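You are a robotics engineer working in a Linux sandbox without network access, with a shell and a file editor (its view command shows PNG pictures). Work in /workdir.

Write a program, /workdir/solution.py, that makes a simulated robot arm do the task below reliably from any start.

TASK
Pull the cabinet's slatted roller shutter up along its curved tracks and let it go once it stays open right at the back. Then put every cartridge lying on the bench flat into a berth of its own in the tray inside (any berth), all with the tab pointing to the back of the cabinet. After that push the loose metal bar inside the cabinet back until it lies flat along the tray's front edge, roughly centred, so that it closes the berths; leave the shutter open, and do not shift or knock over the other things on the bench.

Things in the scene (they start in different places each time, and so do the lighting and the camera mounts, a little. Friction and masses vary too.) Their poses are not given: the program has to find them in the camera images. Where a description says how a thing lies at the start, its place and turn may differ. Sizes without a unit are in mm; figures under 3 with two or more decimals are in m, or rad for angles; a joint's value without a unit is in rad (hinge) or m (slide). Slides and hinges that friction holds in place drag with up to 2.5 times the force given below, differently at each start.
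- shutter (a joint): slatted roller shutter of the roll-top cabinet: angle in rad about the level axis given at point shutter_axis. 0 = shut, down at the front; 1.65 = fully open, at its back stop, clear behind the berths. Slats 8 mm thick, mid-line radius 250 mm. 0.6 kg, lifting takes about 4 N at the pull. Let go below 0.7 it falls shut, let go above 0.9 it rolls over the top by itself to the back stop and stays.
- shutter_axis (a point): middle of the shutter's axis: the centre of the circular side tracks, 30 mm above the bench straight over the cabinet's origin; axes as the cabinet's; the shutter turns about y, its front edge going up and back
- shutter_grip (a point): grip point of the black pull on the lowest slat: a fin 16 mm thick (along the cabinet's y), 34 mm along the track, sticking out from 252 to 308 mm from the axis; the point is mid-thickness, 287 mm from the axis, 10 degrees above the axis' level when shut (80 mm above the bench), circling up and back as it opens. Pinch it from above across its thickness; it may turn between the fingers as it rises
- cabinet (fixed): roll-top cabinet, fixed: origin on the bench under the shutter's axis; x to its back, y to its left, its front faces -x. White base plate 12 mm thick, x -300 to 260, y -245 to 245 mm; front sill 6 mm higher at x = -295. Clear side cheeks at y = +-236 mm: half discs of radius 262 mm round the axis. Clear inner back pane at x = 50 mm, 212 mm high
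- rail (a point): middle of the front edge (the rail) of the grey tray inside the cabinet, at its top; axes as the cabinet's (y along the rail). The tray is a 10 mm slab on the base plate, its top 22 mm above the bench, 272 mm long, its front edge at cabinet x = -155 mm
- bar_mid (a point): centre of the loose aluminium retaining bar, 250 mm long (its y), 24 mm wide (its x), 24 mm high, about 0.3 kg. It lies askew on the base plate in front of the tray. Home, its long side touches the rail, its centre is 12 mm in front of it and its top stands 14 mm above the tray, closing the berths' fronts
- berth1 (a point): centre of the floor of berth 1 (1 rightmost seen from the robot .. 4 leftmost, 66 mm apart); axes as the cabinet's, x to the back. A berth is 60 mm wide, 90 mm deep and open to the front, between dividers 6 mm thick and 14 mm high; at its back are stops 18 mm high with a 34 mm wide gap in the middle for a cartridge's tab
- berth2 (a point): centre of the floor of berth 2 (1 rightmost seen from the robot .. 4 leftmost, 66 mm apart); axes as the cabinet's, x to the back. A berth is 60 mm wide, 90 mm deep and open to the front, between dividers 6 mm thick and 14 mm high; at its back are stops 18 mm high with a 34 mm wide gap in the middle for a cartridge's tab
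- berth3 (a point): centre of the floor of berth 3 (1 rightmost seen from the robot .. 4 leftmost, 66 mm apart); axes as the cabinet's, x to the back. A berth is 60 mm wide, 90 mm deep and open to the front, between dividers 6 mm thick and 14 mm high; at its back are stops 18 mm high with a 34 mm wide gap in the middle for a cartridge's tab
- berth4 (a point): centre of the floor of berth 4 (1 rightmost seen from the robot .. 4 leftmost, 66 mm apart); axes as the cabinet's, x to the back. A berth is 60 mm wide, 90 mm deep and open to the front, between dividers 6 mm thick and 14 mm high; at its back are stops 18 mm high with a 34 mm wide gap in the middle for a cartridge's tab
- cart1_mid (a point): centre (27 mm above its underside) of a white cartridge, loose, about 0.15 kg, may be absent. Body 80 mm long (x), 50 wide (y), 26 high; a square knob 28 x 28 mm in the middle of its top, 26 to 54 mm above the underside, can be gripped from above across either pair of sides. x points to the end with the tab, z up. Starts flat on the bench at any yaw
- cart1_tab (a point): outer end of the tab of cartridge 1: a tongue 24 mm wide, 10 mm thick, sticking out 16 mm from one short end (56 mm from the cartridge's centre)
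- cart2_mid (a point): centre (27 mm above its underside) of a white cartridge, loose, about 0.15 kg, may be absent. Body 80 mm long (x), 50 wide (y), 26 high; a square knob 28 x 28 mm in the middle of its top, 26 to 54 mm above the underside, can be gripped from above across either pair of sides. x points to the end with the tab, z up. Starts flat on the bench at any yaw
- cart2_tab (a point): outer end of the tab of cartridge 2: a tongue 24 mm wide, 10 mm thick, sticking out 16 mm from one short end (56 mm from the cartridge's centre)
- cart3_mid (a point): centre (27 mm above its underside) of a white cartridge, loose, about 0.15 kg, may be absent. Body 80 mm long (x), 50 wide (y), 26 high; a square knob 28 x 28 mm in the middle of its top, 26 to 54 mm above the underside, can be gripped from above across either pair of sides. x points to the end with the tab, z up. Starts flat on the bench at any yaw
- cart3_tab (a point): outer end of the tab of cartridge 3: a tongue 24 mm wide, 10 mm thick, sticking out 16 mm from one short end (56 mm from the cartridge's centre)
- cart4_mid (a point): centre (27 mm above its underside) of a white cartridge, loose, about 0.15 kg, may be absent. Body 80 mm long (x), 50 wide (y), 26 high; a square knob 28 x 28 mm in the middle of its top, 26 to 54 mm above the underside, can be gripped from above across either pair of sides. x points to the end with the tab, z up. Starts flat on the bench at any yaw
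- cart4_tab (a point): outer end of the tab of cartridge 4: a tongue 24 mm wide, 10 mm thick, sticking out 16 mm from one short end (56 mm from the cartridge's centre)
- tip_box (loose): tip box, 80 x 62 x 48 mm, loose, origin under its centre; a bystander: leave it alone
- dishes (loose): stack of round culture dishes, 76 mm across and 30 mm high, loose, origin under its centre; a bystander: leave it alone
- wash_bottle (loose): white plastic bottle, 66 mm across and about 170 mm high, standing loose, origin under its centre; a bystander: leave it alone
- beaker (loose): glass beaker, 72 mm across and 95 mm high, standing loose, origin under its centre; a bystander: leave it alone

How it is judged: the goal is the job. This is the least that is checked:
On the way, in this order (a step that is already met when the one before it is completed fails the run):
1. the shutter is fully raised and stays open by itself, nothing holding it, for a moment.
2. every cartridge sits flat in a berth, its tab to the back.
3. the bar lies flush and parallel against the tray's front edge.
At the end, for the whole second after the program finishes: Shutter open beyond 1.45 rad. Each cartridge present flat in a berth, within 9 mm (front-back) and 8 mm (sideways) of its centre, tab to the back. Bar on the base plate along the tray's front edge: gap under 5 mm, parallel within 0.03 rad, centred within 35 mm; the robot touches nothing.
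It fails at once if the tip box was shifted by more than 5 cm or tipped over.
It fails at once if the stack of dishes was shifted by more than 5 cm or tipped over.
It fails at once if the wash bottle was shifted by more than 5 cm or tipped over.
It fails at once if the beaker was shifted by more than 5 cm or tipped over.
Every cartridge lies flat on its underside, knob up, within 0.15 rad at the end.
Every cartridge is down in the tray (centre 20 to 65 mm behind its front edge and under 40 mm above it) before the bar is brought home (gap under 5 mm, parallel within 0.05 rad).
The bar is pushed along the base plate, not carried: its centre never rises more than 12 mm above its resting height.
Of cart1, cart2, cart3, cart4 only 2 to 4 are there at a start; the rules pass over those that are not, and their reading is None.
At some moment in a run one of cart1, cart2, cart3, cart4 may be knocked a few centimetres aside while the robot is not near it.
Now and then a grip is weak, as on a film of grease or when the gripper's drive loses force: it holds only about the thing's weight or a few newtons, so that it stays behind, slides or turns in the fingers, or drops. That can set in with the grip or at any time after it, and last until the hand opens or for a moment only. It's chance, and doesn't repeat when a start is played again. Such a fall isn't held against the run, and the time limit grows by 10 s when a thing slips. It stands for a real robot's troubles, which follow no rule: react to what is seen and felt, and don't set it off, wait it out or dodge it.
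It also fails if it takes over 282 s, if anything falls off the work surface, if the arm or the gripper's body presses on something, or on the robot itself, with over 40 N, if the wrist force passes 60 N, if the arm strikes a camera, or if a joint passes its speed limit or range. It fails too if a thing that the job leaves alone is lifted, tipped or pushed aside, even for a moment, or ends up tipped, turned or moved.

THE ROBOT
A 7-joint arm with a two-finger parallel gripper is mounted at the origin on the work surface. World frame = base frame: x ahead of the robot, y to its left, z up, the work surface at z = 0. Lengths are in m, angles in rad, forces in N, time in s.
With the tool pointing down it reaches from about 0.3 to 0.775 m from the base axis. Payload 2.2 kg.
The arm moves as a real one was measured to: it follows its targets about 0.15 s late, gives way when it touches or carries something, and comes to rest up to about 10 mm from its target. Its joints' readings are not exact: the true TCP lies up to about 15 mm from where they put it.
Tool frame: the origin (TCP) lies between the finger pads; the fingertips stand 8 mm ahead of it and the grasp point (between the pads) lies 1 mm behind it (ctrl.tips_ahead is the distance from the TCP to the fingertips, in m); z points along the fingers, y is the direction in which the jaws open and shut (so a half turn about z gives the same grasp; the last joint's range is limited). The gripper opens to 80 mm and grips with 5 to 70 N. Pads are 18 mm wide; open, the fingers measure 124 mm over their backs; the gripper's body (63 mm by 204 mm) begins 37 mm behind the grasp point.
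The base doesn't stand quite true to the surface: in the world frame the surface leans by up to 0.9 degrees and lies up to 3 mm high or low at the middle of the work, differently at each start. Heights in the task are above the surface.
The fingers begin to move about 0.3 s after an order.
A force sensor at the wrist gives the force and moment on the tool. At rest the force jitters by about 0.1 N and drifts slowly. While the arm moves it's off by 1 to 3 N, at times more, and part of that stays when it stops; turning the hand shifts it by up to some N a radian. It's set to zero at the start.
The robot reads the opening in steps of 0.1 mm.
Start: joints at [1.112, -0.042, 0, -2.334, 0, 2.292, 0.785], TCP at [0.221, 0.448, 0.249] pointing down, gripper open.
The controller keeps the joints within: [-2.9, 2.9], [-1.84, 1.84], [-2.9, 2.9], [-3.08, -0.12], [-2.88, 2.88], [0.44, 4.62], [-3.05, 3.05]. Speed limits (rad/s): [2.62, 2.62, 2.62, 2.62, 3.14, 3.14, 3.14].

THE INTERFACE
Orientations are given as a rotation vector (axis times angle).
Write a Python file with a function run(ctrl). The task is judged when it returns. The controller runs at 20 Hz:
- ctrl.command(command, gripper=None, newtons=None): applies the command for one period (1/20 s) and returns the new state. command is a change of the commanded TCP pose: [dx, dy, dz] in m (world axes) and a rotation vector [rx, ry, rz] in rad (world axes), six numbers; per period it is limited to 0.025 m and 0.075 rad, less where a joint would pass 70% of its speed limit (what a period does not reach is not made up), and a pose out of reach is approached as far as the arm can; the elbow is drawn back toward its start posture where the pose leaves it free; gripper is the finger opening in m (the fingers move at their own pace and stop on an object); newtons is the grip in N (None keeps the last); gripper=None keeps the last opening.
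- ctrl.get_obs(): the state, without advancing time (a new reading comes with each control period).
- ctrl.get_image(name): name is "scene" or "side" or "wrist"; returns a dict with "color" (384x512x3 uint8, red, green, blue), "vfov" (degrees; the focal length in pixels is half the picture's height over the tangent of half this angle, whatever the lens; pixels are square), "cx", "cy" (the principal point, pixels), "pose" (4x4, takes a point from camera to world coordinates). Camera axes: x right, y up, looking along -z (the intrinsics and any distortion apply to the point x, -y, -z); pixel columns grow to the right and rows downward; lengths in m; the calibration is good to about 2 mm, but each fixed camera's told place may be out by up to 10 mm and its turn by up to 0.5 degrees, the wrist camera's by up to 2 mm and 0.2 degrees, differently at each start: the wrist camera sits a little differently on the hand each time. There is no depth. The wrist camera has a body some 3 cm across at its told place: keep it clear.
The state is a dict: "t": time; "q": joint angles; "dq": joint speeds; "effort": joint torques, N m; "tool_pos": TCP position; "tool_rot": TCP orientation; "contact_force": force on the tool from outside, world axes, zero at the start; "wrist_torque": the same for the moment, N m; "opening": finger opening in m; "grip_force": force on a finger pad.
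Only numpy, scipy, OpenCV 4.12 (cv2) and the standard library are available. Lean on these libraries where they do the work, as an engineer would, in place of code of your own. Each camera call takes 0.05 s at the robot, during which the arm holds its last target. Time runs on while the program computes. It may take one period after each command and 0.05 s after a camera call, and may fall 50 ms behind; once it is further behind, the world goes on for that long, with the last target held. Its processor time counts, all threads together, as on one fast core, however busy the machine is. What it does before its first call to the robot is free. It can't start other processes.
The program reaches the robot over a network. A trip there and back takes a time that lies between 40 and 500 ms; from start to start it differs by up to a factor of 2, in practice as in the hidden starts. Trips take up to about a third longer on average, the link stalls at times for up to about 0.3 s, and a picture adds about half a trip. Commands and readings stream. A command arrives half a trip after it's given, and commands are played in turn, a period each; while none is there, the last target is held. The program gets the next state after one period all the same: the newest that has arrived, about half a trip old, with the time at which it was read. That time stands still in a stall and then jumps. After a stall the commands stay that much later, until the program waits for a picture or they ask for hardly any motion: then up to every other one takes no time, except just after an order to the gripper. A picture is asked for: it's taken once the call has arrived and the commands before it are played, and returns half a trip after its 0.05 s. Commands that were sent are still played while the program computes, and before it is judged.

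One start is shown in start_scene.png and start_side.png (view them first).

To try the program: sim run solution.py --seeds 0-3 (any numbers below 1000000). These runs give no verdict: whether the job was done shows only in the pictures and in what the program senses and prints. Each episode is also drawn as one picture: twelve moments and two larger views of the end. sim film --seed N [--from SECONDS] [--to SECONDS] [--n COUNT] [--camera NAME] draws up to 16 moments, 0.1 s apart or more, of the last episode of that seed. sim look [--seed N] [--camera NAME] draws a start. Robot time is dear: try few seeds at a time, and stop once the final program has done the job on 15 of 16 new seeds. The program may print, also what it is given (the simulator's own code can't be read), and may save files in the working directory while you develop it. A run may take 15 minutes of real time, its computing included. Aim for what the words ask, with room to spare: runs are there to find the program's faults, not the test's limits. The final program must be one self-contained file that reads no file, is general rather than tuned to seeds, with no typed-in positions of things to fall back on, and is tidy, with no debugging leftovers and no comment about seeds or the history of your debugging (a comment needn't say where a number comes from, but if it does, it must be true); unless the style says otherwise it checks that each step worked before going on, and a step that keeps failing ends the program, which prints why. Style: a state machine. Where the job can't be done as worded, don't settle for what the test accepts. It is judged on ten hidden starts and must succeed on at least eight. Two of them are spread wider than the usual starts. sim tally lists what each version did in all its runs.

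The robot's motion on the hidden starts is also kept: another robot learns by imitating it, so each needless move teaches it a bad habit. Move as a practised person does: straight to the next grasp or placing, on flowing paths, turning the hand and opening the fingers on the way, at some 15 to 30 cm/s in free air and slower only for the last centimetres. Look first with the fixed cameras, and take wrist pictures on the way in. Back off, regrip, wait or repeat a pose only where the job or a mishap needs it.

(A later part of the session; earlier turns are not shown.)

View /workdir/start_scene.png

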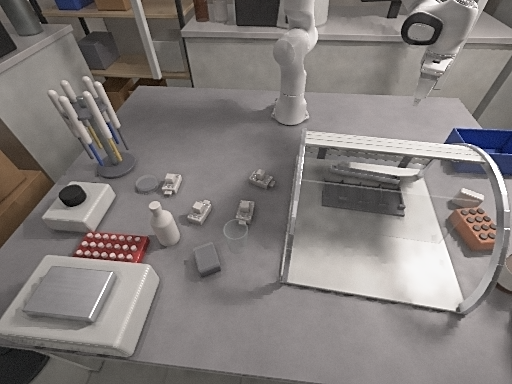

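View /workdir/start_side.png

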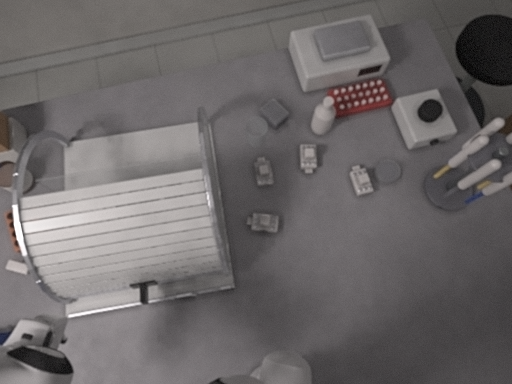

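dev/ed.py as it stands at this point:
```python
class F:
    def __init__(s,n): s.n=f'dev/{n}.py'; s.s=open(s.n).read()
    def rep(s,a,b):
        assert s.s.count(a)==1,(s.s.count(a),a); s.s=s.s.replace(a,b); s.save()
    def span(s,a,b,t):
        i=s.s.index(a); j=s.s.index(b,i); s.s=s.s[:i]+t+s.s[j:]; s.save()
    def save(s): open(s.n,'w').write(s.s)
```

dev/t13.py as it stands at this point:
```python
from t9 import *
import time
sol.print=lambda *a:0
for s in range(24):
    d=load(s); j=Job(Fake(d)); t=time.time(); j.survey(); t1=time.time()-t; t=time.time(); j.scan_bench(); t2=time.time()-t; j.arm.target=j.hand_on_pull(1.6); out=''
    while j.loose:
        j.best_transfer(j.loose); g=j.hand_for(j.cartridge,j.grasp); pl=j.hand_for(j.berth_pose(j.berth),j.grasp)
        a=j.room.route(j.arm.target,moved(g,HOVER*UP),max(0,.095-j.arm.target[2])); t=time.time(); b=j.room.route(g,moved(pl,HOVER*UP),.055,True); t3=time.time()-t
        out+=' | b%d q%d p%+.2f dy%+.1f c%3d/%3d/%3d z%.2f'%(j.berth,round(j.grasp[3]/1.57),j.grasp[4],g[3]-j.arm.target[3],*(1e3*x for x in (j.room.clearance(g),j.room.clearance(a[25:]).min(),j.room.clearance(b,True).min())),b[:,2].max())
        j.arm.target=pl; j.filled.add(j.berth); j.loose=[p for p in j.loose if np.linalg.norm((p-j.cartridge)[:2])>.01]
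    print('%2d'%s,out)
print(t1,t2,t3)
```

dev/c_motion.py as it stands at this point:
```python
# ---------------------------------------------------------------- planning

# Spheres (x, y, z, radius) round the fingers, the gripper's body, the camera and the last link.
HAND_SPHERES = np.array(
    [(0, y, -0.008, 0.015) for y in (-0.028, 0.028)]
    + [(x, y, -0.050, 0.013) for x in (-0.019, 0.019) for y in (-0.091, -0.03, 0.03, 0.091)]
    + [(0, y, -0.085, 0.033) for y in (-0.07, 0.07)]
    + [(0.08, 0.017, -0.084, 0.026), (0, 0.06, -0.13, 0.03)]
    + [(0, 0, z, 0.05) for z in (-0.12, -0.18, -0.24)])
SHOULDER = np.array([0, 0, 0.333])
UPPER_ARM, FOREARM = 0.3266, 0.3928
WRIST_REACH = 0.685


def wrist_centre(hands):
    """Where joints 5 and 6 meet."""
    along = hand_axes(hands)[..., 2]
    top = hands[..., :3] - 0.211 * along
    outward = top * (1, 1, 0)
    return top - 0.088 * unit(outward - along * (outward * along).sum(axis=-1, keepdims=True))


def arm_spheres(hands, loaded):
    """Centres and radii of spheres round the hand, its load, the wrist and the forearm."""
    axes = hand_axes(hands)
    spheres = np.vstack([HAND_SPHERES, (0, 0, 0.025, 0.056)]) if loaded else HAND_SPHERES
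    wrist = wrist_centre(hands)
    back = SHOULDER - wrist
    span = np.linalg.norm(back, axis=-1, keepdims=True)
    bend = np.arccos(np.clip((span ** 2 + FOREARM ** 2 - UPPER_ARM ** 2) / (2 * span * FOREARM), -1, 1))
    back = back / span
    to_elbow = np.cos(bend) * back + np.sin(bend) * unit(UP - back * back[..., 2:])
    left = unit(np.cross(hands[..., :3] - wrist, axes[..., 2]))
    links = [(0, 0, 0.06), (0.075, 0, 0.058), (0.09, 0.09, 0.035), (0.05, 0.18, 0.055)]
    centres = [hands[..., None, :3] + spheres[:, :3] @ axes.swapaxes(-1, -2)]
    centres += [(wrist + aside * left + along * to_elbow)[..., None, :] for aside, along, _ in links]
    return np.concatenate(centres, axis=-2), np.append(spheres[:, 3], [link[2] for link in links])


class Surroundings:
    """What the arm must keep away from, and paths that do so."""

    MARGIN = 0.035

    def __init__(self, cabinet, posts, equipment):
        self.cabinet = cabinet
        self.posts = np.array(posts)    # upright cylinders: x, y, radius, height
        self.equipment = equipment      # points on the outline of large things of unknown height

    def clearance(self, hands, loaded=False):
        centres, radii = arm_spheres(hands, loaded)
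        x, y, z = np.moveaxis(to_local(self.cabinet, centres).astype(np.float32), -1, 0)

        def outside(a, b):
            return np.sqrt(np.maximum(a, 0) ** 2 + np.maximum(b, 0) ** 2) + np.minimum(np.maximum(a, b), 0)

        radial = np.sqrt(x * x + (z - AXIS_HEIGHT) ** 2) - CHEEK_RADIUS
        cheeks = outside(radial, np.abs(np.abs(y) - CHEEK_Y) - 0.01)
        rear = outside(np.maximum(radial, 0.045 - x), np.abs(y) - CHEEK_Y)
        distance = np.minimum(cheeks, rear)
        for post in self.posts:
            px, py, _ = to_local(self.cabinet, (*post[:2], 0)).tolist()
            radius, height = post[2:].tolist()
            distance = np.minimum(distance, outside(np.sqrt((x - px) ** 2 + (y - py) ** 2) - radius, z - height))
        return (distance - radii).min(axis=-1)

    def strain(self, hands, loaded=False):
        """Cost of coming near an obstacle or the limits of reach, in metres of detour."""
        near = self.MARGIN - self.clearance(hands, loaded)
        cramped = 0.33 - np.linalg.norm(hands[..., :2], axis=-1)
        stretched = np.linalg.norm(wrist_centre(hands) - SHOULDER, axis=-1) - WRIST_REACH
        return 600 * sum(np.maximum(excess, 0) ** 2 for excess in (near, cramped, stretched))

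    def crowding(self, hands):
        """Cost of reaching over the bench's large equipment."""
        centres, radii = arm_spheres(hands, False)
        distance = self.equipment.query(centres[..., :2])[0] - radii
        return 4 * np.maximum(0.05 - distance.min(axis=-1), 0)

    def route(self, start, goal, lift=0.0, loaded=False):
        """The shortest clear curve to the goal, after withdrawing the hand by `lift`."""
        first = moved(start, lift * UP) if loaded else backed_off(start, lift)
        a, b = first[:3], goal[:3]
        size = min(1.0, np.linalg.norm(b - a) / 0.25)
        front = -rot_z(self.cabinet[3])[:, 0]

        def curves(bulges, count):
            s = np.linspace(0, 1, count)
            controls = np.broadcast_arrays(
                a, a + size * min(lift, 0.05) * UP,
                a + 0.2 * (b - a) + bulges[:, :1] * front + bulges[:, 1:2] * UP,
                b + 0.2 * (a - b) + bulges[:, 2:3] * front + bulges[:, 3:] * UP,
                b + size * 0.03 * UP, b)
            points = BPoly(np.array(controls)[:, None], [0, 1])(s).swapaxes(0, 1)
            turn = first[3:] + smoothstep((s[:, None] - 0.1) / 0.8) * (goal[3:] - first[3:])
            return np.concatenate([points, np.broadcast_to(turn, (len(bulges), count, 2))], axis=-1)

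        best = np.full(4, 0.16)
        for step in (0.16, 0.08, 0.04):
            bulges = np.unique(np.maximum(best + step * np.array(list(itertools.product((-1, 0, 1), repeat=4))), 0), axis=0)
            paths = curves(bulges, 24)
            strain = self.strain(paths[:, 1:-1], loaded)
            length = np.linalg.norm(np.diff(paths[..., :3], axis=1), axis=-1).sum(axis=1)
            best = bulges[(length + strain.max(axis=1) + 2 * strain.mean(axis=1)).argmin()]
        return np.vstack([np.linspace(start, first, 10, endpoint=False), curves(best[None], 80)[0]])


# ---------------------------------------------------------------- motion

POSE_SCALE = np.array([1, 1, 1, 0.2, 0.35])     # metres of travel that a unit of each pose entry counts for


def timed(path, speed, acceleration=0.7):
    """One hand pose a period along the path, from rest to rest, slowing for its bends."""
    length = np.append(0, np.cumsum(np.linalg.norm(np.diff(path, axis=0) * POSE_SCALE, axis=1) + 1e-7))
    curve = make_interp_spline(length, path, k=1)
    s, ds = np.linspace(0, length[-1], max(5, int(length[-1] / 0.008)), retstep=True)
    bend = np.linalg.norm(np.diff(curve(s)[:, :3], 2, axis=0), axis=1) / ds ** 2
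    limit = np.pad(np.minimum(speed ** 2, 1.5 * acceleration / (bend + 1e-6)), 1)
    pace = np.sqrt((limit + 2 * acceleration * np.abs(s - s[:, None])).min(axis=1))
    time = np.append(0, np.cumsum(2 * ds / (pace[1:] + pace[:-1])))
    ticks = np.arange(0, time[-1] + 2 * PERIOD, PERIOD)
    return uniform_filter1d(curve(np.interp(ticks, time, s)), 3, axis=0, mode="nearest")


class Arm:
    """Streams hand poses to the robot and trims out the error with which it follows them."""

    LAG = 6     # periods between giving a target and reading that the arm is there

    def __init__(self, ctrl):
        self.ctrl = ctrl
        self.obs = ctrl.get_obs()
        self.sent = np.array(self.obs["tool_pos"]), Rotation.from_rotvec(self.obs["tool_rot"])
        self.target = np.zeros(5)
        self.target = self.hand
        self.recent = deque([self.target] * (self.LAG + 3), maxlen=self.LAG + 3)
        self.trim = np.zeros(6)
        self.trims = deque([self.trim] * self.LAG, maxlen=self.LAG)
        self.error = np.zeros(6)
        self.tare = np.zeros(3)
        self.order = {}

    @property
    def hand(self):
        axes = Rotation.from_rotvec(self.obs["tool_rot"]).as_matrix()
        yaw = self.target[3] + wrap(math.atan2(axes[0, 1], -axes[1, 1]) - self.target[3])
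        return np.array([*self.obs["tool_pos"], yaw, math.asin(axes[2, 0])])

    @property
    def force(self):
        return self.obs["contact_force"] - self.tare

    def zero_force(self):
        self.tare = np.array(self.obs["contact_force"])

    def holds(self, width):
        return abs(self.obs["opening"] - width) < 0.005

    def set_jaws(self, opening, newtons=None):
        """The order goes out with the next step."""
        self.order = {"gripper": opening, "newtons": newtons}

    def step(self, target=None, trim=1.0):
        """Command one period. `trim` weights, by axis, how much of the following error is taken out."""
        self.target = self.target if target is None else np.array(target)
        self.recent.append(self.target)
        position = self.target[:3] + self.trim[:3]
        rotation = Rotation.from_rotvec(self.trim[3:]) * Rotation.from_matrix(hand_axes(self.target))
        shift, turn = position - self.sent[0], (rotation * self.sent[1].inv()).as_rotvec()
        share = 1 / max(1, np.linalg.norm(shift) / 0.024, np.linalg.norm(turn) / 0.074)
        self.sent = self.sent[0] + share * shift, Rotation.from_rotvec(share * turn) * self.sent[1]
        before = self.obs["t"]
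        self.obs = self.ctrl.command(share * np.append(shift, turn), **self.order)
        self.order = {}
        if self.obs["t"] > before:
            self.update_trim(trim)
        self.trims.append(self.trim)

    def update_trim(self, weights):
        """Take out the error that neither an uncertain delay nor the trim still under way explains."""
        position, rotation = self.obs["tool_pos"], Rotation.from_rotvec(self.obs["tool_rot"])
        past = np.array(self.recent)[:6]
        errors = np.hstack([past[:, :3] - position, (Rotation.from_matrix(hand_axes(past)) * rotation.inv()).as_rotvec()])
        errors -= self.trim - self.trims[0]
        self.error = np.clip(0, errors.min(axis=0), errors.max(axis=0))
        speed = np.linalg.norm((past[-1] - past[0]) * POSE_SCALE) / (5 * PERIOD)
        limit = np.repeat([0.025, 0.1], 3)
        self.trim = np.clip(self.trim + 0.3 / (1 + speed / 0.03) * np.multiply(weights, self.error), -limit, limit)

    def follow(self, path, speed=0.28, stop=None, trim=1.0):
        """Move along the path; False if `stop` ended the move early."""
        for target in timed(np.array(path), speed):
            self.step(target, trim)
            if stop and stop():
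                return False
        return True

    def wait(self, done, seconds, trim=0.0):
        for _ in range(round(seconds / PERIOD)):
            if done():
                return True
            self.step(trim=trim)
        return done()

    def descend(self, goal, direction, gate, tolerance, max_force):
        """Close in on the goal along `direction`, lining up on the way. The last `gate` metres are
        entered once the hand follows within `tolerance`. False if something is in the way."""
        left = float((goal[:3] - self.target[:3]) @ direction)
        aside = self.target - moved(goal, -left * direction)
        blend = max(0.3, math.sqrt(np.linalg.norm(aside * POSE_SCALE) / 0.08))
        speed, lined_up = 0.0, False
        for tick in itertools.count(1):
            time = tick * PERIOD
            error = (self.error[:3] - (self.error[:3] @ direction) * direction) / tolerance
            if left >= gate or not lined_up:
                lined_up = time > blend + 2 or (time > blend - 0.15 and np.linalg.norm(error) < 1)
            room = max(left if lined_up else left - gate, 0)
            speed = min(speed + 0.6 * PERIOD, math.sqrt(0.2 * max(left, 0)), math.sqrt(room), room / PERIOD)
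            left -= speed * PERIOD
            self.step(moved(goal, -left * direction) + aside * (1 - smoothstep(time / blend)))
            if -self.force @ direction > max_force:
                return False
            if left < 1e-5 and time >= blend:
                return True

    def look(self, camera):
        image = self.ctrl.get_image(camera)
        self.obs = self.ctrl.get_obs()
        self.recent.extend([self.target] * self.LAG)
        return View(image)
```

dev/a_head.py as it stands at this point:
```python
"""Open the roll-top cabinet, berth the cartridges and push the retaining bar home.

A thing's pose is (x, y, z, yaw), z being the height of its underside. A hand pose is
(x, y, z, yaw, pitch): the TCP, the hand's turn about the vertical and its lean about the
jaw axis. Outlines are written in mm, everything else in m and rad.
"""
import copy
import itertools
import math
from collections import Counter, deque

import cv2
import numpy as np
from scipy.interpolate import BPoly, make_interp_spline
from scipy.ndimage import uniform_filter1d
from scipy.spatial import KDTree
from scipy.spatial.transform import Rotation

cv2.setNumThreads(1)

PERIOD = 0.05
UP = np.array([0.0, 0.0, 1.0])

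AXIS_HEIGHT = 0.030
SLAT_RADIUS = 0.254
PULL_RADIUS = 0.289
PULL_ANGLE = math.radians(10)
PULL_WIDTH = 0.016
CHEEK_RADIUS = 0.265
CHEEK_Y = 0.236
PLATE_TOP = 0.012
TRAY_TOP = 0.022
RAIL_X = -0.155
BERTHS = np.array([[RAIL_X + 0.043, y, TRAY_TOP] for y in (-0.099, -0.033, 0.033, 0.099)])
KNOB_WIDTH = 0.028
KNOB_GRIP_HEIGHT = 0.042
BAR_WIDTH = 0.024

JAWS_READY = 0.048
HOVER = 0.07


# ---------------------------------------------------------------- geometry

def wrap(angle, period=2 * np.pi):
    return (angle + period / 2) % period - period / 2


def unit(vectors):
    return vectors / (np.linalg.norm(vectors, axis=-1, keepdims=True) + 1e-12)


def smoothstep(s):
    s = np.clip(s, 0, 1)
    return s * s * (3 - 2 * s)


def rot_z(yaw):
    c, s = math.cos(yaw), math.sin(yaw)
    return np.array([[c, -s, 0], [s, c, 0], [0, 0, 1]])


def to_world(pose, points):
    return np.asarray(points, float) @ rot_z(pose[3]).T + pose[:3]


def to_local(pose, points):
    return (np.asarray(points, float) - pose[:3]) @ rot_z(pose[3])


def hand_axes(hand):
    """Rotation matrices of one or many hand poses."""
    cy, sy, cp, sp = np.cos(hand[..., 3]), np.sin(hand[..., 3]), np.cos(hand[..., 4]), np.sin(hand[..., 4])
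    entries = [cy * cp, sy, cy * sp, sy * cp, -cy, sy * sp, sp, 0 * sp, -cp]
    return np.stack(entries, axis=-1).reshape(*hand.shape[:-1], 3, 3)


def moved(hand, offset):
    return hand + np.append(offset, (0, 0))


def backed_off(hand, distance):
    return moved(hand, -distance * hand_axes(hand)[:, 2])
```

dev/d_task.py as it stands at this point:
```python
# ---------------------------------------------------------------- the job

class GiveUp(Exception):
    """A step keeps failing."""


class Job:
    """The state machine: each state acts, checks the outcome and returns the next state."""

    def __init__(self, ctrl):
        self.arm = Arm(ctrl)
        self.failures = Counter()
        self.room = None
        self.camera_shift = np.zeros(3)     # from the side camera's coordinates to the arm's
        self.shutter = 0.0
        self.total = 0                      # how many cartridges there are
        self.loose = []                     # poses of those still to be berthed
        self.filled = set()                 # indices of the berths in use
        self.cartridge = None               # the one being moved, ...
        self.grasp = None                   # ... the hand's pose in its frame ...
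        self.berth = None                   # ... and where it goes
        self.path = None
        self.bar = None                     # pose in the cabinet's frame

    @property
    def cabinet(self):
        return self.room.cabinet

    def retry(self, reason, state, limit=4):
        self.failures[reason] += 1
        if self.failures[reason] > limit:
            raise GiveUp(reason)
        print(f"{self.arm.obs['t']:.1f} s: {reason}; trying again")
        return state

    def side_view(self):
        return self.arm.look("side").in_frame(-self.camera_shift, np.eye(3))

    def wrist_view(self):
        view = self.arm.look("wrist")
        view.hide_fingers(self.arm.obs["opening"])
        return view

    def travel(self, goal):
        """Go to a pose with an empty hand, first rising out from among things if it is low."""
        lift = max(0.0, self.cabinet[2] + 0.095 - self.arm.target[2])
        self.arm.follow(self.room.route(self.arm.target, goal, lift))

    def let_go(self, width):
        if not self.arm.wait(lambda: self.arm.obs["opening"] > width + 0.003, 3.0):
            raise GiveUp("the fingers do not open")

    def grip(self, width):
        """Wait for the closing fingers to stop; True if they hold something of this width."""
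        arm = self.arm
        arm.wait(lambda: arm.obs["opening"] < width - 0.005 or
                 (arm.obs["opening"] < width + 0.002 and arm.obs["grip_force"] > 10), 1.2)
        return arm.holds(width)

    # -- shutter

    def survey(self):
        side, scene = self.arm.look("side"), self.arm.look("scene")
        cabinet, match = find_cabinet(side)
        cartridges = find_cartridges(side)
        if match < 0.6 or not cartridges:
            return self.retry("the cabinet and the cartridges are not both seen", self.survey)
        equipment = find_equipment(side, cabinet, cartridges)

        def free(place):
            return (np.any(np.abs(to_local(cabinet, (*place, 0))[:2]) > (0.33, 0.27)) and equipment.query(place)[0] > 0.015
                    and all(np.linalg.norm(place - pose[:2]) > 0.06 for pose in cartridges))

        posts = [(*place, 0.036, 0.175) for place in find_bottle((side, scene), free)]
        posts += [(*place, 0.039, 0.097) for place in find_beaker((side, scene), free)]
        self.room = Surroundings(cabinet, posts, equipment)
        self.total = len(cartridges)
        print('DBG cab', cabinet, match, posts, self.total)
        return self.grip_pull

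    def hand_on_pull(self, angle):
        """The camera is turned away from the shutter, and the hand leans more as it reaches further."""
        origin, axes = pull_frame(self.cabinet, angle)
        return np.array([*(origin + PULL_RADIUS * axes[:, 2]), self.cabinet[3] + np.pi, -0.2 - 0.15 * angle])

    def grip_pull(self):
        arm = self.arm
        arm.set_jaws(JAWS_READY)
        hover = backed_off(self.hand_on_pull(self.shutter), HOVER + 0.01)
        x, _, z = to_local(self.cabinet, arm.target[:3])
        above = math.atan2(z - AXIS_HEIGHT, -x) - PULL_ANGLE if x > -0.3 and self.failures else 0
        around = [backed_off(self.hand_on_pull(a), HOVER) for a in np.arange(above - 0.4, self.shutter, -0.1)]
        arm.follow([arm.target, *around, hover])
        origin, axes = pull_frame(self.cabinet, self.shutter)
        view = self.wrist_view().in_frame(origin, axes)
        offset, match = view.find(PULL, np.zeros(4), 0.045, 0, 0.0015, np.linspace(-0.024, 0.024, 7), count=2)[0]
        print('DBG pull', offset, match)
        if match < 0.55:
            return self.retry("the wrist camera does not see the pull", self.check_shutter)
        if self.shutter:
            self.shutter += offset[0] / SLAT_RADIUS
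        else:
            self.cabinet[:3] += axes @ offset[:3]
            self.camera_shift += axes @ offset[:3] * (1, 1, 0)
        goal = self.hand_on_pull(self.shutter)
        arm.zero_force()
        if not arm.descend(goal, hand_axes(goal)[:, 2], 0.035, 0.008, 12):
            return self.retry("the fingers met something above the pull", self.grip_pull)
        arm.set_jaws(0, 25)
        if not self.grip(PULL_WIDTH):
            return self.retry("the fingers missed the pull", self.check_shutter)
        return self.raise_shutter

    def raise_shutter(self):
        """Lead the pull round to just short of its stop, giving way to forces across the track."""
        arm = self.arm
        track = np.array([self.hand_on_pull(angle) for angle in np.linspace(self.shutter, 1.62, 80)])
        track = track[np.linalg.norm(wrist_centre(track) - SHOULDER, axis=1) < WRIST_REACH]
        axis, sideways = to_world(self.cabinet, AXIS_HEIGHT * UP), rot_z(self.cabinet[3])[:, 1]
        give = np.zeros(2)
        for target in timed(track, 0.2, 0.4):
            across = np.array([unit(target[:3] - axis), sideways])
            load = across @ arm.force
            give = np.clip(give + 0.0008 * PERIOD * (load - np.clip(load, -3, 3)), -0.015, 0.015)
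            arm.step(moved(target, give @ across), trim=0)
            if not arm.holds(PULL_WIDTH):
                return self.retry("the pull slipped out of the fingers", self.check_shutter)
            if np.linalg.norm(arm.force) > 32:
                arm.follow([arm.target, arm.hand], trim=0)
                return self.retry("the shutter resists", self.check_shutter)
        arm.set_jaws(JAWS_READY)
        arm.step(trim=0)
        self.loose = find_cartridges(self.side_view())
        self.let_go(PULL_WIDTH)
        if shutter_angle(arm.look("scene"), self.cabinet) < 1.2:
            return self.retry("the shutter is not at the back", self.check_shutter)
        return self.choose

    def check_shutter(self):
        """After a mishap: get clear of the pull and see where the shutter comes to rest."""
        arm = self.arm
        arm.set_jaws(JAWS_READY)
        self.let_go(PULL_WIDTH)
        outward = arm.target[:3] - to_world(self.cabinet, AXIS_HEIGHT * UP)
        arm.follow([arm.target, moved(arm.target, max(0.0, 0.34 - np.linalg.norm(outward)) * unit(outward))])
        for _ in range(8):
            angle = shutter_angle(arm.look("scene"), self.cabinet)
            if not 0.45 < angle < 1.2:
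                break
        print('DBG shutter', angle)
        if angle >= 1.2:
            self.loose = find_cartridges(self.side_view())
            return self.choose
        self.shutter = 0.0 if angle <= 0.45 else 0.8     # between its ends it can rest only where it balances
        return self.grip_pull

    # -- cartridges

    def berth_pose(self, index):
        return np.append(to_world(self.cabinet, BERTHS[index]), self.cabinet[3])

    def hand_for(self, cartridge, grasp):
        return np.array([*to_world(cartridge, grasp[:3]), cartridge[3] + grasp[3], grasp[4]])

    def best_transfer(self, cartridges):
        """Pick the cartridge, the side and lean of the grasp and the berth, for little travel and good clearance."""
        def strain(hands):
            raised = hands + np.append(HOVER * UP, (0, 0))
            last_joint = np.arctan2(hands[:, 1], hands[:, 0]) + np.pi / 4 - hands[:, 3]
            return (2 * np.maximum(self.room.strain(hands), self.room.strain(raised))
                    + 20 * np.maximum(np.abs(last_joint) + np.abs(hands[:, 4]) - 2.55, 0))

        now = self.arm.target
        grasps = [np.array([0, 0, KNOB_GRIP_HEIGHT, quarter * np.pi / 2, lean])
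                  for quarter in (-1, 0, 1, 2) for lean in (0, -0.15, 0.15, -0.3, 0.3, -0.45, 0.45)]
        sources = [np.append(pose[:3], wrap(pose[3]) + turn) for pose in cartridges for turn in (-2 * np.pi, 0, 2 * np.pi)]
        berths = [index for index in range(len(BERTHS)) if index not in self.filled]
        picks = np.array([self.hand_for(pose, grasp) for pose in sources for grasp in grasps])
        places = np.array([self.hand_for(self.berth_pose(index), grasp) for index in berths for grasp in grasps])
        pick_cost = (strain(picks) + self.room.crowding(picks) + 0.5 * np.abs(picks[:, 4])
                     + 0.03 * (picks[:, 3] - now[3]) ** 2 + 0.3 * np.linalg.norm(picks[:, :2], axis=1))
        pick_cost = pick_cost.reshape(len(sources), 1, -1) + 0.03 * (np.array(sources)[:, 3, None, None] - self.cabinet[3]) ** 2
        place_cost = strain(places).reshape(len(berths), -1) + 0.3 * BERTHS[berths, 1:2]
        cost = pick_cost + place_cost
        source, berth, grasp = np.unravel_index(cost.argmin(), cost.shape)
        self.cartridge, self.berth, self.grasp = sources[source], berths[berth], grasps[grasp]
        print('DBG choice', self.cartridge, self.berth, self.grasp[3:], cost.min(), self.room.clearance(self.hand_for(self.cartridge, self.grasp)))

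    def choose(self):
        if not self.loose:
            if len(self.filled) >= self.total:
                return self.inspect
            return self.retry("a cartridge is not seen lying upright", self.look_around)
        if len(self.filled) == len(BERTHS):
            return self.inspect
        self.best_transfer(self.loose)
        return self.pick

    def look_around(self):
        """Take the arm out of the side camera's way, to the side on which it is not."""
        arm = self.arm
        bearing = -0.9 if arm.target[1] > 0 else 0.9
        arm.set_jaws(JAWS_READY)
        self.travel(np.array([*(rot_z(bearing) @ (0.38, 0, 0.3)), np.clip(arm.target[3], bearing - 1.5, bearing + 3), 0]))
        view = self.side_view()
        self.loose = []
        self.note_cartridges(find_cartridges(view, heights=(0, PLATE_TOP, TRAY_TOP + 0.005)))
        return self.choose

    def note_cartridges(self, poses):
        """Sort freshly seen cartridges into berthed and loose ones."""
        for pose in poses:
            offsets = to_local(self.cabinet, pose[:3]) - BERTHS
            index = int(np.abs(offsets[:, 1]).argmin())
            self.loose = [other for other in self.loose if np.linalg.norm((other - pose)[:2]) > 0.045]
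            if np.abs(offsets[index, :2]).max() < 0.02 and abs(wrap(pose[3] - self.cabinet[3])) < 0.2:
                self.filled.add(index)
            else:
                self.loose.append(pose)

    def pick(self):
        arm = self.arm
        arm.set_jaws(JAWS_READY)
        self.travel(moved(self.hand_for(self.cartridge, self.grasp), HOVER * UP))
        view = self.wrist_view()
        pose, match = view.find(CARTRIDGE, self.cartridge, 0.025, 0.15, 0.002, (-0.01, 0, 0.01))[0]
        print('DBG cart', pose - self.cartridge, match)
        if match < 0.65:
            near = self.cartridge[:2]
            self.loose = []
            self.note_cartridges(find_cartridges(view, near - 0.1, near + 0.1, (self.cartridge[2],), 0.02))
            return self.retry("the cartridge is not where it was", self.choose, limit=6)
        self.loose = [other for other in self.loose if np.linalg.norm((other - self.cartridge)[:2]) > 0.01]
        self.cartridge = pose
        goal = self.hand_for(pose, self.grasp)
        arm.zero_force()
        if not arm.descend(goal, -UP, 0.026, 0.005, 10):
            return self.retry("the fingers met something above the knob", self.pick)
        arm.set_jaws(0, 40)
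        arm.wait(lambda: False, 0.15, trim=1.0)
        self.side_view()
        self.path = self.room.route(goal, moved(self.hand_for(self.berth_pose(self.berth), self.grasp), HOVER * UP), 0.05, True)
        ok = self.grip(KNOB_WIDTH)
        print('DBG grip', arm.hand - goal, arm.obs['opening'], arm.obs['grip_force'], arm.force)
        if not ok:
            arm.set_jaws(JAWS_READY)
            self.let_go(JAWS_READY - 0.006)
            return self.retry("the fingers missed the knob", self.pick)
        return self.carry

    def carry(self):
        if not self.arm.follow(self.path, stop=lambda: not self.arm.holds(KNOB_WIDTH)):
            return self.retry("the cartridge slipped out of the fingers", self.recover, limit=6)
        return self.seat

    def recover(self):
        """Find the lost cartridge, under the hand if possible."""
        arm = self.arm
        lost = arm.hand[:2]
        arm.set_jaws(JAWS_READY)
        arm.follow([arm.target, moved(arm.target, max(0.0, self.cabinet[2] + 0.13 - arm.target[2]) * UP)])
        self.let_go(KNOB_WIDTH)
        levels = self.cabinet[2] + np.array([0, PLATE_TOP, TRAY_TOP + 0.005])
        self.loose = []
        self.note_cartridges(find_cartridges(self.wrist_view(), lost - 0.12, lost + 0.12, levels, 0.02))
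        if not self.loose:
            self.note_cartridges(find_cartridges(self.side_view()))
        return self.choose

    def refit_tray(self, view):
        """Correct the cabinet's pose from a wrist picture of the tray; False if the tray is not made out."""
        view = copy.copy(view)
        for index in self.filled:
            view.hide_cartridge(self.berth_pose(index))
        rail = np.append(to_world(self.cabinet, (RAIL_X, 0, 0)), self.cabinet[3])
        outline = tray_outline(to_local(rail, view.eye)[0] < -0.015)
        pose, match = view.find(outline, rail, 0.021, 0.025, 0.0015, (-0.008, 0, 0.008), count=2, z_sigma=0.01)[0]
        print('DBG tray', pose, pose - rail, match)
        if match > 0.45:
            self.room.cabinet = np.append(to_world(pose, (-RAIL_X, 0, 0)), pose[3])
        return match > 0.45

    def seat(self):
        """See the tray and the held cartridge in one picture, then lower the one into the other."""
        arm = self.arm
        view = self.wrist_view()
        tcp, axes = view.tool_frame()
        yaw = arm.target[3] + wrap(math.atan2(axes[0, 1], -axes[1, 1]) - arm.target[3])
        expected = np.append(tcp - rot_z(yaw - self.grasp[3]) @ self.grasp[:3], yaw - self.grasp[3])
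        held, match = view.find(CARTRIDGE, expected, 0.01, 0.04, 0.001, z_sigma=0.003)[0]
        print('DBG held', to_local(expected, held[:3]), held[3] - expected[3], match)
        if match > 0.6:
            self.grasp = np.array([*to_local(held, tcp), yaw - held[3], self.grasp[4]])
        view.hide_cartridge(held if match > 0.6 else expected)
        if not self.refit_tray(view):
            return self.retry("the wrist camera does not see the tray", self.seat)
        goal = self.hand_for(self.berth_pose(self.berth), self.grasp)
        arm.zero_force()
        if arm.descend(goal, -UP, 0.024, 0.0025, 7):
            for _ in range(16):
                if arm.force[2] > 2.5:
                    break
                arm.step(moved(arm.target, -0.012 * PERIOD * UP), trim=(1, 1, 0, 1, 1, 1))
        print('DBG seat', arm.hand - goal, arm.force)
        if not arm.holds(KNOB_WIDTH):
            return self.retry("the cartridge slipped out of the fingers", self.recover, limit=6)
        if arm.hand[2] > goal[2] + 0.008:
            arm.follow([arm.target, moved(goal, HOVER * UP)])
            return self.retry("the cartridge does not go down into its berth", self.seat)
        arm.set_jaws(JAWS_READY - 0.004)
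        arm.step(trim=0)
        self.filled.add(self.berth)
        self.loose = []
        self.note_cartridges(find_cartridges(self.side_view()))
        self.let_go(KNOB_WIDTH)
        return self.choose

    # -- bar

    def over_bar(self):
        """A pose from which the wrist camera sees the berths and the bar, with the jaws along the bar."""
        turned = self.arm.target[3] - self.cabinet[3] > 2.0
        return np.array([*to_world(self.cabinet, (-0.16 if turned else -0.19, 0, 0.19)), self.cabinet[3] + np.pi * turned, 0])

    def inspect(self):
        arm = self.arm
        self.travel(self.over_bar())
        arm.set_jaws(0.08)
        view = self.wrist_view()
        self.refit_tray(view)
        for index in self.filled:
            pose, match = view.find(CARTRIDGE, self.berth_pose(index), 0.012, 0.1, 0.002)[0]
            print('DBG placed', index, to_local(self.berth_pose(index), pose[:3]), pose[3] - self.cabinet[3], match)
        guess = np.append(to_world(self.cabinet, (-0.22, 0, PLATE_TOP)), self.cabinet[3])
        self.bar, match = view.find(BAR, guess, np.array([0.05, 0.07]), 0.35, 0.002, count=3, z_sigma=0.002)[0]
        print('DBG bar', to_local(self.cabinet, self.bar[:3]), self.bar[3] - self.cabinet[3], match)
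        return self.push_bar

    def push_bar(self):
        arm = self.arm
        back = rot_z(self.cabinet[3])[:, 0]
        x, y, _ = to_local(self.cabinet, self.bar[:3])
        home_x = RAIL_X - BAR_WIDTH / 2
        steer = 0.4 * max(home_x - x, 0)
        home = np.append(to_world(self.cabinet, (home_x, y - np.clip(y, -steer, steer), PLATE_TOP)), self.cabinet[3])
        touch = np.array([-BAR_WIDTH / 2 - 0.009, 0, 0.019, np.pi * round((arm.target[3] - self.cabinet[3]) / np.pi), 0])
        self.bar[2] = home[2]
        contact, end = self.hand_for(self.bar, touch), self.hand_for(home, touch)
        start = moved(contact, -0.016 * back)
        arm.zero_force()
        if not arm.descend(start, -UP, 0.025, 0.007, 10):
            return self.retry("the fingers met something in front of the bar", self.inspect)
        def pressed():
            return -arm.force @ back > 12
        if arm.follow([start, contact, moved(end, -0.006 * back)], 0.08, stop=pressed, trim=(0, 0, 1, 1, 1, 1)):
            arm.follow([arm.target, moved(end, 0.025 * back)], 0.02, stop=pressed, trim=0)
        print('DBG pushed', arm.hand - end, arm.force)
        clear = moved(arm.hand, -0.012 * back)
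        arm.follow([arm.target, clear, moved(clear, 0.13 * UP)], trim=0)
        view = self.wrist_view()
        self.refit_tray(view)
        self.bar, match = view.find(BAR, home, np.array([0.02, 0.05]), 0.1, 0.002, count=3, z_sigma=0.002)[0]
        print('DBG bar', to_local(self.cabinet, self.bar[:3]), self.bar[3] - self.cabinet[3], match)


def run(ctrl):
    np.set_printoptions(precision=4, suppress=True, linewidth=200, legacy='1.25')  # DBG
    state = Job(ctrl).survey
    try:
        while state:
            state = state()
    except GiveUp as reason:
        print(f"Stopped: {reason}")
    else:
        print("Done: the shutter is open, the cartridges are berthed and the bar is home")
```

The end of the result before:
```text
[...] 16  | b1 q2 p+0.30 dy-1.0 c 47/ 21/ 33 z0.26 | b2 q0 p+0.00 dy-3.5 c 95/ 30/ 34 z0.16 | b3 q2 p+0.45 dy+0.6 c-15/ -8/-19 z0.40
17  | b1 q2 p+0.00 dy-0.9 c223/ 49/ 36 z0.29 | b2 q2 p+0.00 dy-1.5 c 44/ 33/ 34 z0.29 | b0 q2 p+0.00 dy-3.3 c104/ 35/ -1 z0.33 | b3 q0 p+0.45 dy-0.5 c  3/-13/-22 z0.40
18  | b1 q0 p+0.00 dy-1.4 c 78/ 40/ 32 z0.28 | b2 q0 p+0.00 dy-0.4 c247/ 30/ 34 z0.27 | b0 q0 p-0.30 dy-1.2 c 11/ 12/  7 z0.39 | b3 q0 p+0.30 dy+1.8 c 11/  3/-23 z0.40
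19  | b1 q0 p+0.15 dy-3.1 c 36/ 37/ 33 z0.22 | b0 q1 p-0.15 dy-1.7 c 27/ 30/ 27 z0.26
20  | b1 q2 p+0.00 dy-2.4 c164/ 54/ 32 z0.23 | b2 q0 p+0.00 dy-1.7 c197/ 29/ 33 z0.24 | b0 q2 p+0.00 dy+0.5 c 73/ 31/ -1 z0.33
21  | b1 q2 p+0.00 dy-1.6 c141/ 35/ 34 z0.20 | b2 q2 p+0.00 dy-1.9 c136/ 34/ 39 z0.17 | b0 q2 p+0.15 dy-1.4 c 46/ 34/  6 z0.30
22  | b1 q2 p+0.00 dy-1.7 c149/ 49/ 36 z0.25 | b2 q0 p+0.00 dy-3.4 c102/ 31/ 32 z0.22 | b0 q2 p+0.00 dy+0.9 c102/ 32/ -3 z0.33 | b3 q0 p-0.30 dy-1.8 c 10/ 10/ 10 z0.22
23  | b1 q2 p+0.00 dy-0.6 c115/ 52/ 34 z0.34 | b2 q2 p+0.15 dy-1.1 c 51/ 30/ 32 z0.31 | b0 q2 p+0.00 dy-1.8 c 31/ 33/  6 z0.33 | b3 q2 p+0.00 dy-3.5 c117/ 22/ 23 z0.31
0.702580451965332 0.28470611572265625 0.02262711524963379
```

```bash
cd /workdir; PYTHONPATH=dev python3 - <<'E'
from ed import F
m=F('c_motion')
m.span("        a, b = first[:3], goal[:3]","\n\n# -----",'''        size = min(1.0, np.linalg.norm((goal - first)[:3]) / 0.25)
        straight = np.array([first, moved(first, size * min(lift, 0.04) * UP), *np.linspace(first, goal, 9)[1::3],
                             moved(goal, size * 0.02 * UP), goal])
        basis = BPoly(np.eye(7)[:, None], [0, 1])
        samples = basis(np.linspace(0, 1, 36))

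        def cost(bulges):
            """For Bezier curves whose three middle control poses are moved off the straight line."""
            paths = samples @ straight + samples[:, 2:5] @ (bulges.reshape(-1, 3, 5) / POSE_SCALE)
            steps = np.diff(paths, axis=1) * POSE_SCALE
            bending = (np.diff(steps, axis=1) ** 2).sum(axis=(1, 2))
            turning = (bulges.reshape(-1, 3, 5)[..., 3:] ** 2).sum(axis=(1, 2))
            return np.linalg.norm(steps, axis=-1).sum(axis=1) + 200 * bending + turning + 8 * self.strain(paths, loaded).mean(axis=1)

        def cost_and_slope(bulge):
            values = cost(bulge + 1e-3 * np.eye(16, 15, -1))
            return values[0], (values[1:] - values[0]) / 1e-3

        front = -rot_z(self.cabinet[3])[:, 0]
        guesses = np.array([np.tile(np.append(out * front + up * UP, (0, 0)), 3)
                            for out in (0, 0.1, 0.2, 0.3) for up in (0, 0.1, 0.2, 0.35)])
        bulge = minimize(cost_and_slope, guesses[cost(guesses).argmin()], jac=True, method="L-BFGS-B", options={"maxfun": 30},
                         bounds=[(-0.5, 0.5), (-0.5, 0.5), (0, 0.5), (-0.1, 0.1), (-0.1, 0.1)] * 3).x
        straight[2:5] += bulge.reshape(3, 5) / POSE_SCALE
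        return np.vstack([np.linspace(start, first, 10, endpoint=False), basis(np.linspace(0, 1, 80)) @ straight])
''')
m.span("        cramped = 0.33","        return 600","""        span = np.linalg.norm(wrist_centre(hands) - SHOULDER, axis=-1)
        cramped = np.maximum(0.32 - np.linalg.norm(hands[..., :2], axis=-1), 0.245 - span)
        stretched = span - WRIST_REACH
""")
F('a_head').rep("from scipy.spatial import","from scipy.optimize import linear_sum_assignment, minimize\nfrom scipy.spatial import")
t=F('d_task')
t.span("        pick_cost = (strain","        print('DBG choice'","""        crosswise = np.sin(np.array(grasps)[:, 3]) ** 2     # held that way, a cartridge hides most of the tray
        pick_cost = strain(picks) + self.room.crowding(picks) + 0.5 * np.abs(picks[:, 4]) + 0.03 * (picks[:, 3] - now[3]) ** 2
        carry_cost = 0.03 * (np.array(sources)[:, 3] - self.cabinet[3]) ** 2
        place_cost = strain(places).reshape(len(berths), -1) + 0.3 * BERTHS[berths, 1:2] + 0.35 * crosswise
        cost = pick_cost.reshape(len(sources), 1, -1) + carry_cost[:, None, None] + place_cost
        cost = cost.reshape(len(cartridges), 3, len(berths), len(grasps))
        pairs = cost.min(axis=(1, 3))
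        which, berth = min(zip(*linear_sum_assignment(pairs)), key=lambda pair: pairs[pair])
        turn, grasp = divmod(cost[which, :, berth].argmin(), len(grasps))
        self.cartridge, self.berth, self.grasp = sources[3 * which + turn], berths[berth], grasps[grasp]
""")
t.rep("(0, -0.15, 0.15, -0.3, 0.3, -0.45, 0.45)","np.linspace(-0.56, 0.56, 9)")
t.rep("0.036, 0.175","0.04, 0.175"); t.rep("0.039, 0.097","0.043, 0.097")
E
python3 dev/t13.py
```

```text
 0  | b1 q2 p+0.00 dy-1.3 c112/ 33/ 33 z0.15 | b0 q2 p+0.00 dy-1.6 c121/ 31/ 23 z0.19 | b3 q2 p+0.42 dy-1.2 c 20/ 20/  7 z0.27 | b2 q2 p+0.28 dy-3.0 c  6/ 28/  0 z0.21
 1  | b1 q2 p+0.00 dy-1.1 c 58/ 32/ 32 z0.20 | b2 q0 p+0.00 dy-2.2 c143/ 31/ 32 z0.18 | b0 q0 p-0.28 dy-1.4 c 56/ 32/ 23 z0.24
 2  | b1 q0 p-0.14 dy-1.2 c 36/ 32/ 20 z0.29 | b2 q2 p+0.14 dy+1.3 c 35/ 32/ 33 z0.27 | b0 q2 p+0.00 dy-2.4 c 89/ 31/ 23 z0.27
 3  | b1 q2 p+0.00 dy-0.4 c 96/ 32/ 32 z0.21 | b2 q0 p+0.00 dy-0.4 c 36/ 31/ 33 z0.23 | b0 q2 p+0.00 dy+1.2 c176/ 31/ 23 z0.18 | b3 q2 p+0.00 dy-3.2 c 43/ 31/ 23 z0.18
 4  | b2 q2 p+0.00 dy-1.6 c 86/ 31/ 33 z0.23 | b1 q0 p+0.00 dy-0.1 c 31/ 30/ 31 z0.31 | b0 q2 p+0.00 dy-0.2 c231/ 32/ 23 z0.19 | b3 q1 p+0.56 dy-2.1 c 15/ 31/ 15 z0.34
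 5  | b1 q2 p+0.00 dy-2.3 c114/ 31/ 33 z0.25 | b2 q2 p+0.28 dy-1.5 c 31/ 31/ 31 z0.32
 6  | b2 q0 p+0.00 dy-1.4 c 61/ 32/ 33 z0.22 | b0 q0 p+0.00 dy+0.3 c128/ 32/ 23 z0.18 | b3 q1 p+0.42 dy+2.0 c 41/ 33/ 32 z0.23 | b1 q2 p+0.28 dy-0.5 c  6/ 32/  6 z0.31
 7  | b1 q2 p+0.28 dy-2.0 c 50/ 31/ 33 z0.27 | b2 q0 p+0.00 dy-0.4 c  7/ 10/  7 z0.34
 8  | b2 q2 p+0.00 dy-1.7 c140/ 33/ 33 z0.16 | b1 q2 p+0.00 dy-3.2 c 46/ 30/ 32 z0.20 | b0 q0 p+0.00 dy-0.3 c 18/ 19/ 18 z0.25
 9  | b2 q2 p+0.00 dy-1.4 c 46/ 32/ 33 z0.22 | b1 q2 p+0.00 dy-2.1 c 70/ 32/ 33 z0.16 | b0 q0 p+0.00 dy-0.8 c143/ 31/ 23 z0.20 | b3 q0 p+0.00 dy+2.0 c108/ 32/ 23 z0.20
10  | b2 q0 p+0.00 dy-1.7 c 57/ 32/ 32 z0.27 | b1 q0 p+0.42 dy+1.9 c 41/ 33/ 32 z0.35 | b0 q1 p-0.28 dy-1.1 c 34/ 31/ 32 z0.29
11  | b2 q0 p+0.00 dy-0.7 c 55/ 32/ 32 z0.29 | b1 q2 p+0.00 dy+1.0 c153/ 31/ 33 z0.29 | b0 q2 p+0.00 dy-2.1 c 84/ 31/ 23 z0.29
12  | b2 q2 p+0.14 dy-1.5 c 49/ 32/ 32 z0.21 | b0 q0 p+0.28 dy-0.8 c 32/ 32/ 23 z0.26 | b1 q2 p+0.00 dy+0.3 c 27/ 31/ 27 z0.21
13  | b1 q2 p+0.00 dy-1.2 c 97/ 32/ 33 z0.20 | b2 q0 p+0.42 dy-2.0 c 40/ 31/ 28 z0.23 | b0 q2 p+0.42 dy+0.2 c 14/ 32/  7 z0.30 | b3 q1 p+0.42 dy-2.2 c  0/ 19/  0 z0.29
14  | b1 q2 p+0.00 dy-1.4 c157/ 32/ 32 z0.17 | b0 q1 p+0.14 dy-1.7 c 37/ 32/ 32 z0.23
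15  | b2 q0 p+0.00 dy-1.0 c183/ 34/ 33 z0.18 | b1 q0 p+0.00 dy+0.1 c184/ 32/ 32 z0.21 | b0 q0 p+0.42 dy+0.4 c 32/ 31/ 23 z0.27
16  | b1 q2 p+0.28 dy-1.0 c 43/ 32/ 32 z0.24 | b0 q1 p+0.00 dy-2.0 c 95/ 31/ 32 z0.22 | b2 q2 p+0.42 dy-1.0 c-18/-12/-18 z0.32
17  | b2 q2 p+0.00 dy-0.9 c223/ 32/ 34 z0.25 | b3 q2 p+0.00 dy-1.5 c 40/ 32/ 23 z0.27 | b0 q2 p+0.00 dy-3.3 c100/ 31/ 23 z0.25 | b1 q0 p+0.42 dy-0.5 c  1/ 10/  1 z0.34
18  | b2 q0 p+0.00 dy-1.4 c 74/ 32/ 33 z0.28 | b3 q0 p+0.00 dy-0.4 c247/ 32/ 23 z0.24 | b1 q0 p+0.28 dy+1.8 c  8/ 27/  8 z0.35 | b0 q0 p-0.42 dy-1.2 c 37/ 32/  7 z0.28
19  | b1 q0 p+0.14 dy-3.1 c 31/ 31/ 31 z0.23 | b0 q1 p-0.28 dy-1.7 c 55/ 32/ 32 z0.26
20  | b1 q2 p+0.00 dy-2.4 c160/ 31/ 32 z0.19 | b2 q0 p+0.00 dy-1.7 c193/ 31/ 31 z0.21 | b0 q2 p+0.00 dy+0.5 c 69/ 32/ 23 z0.23
21  | b2 q2 p+0.00 dy-1.6 c137/ 32/ 32 z0.18 | b0 q2 p+0.00 dy-1.9 c136/ 31/ 23 z0.17 | b1 q2 p+0.14 dy-1.4 c 44/ 32/ 33 z0.22
22  | b2 q2 p+0.00 dy-1.7 c145/ 32/ 32 z0.18 | b1 q2 p+0.00 dy-2.3 c 98/ 31/ 32 z0.21 | b0 q1 p+0.00 dy-1.8 c102/ 32/ 33 z0.20 | b3 q0 p-0.28 dy-0.2 c  5/  5/  5 z0.26
23  | b2 q2 p+0.00 dy-0.6 c111/ 32/ 32 z0.29 | b1 q2 p+0.14 dy-1.1 c 49/ 32/ 32 z0.30 | b0 q2 p+0.00 dy-1.8 c 27/ 31/ 23 z0.32 | b3 q2 p+0.00 dy-3.5 c113/ 31/ 23 z0.30
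0.7128396034240723 0.455350399017334 0.08517289161682129
```

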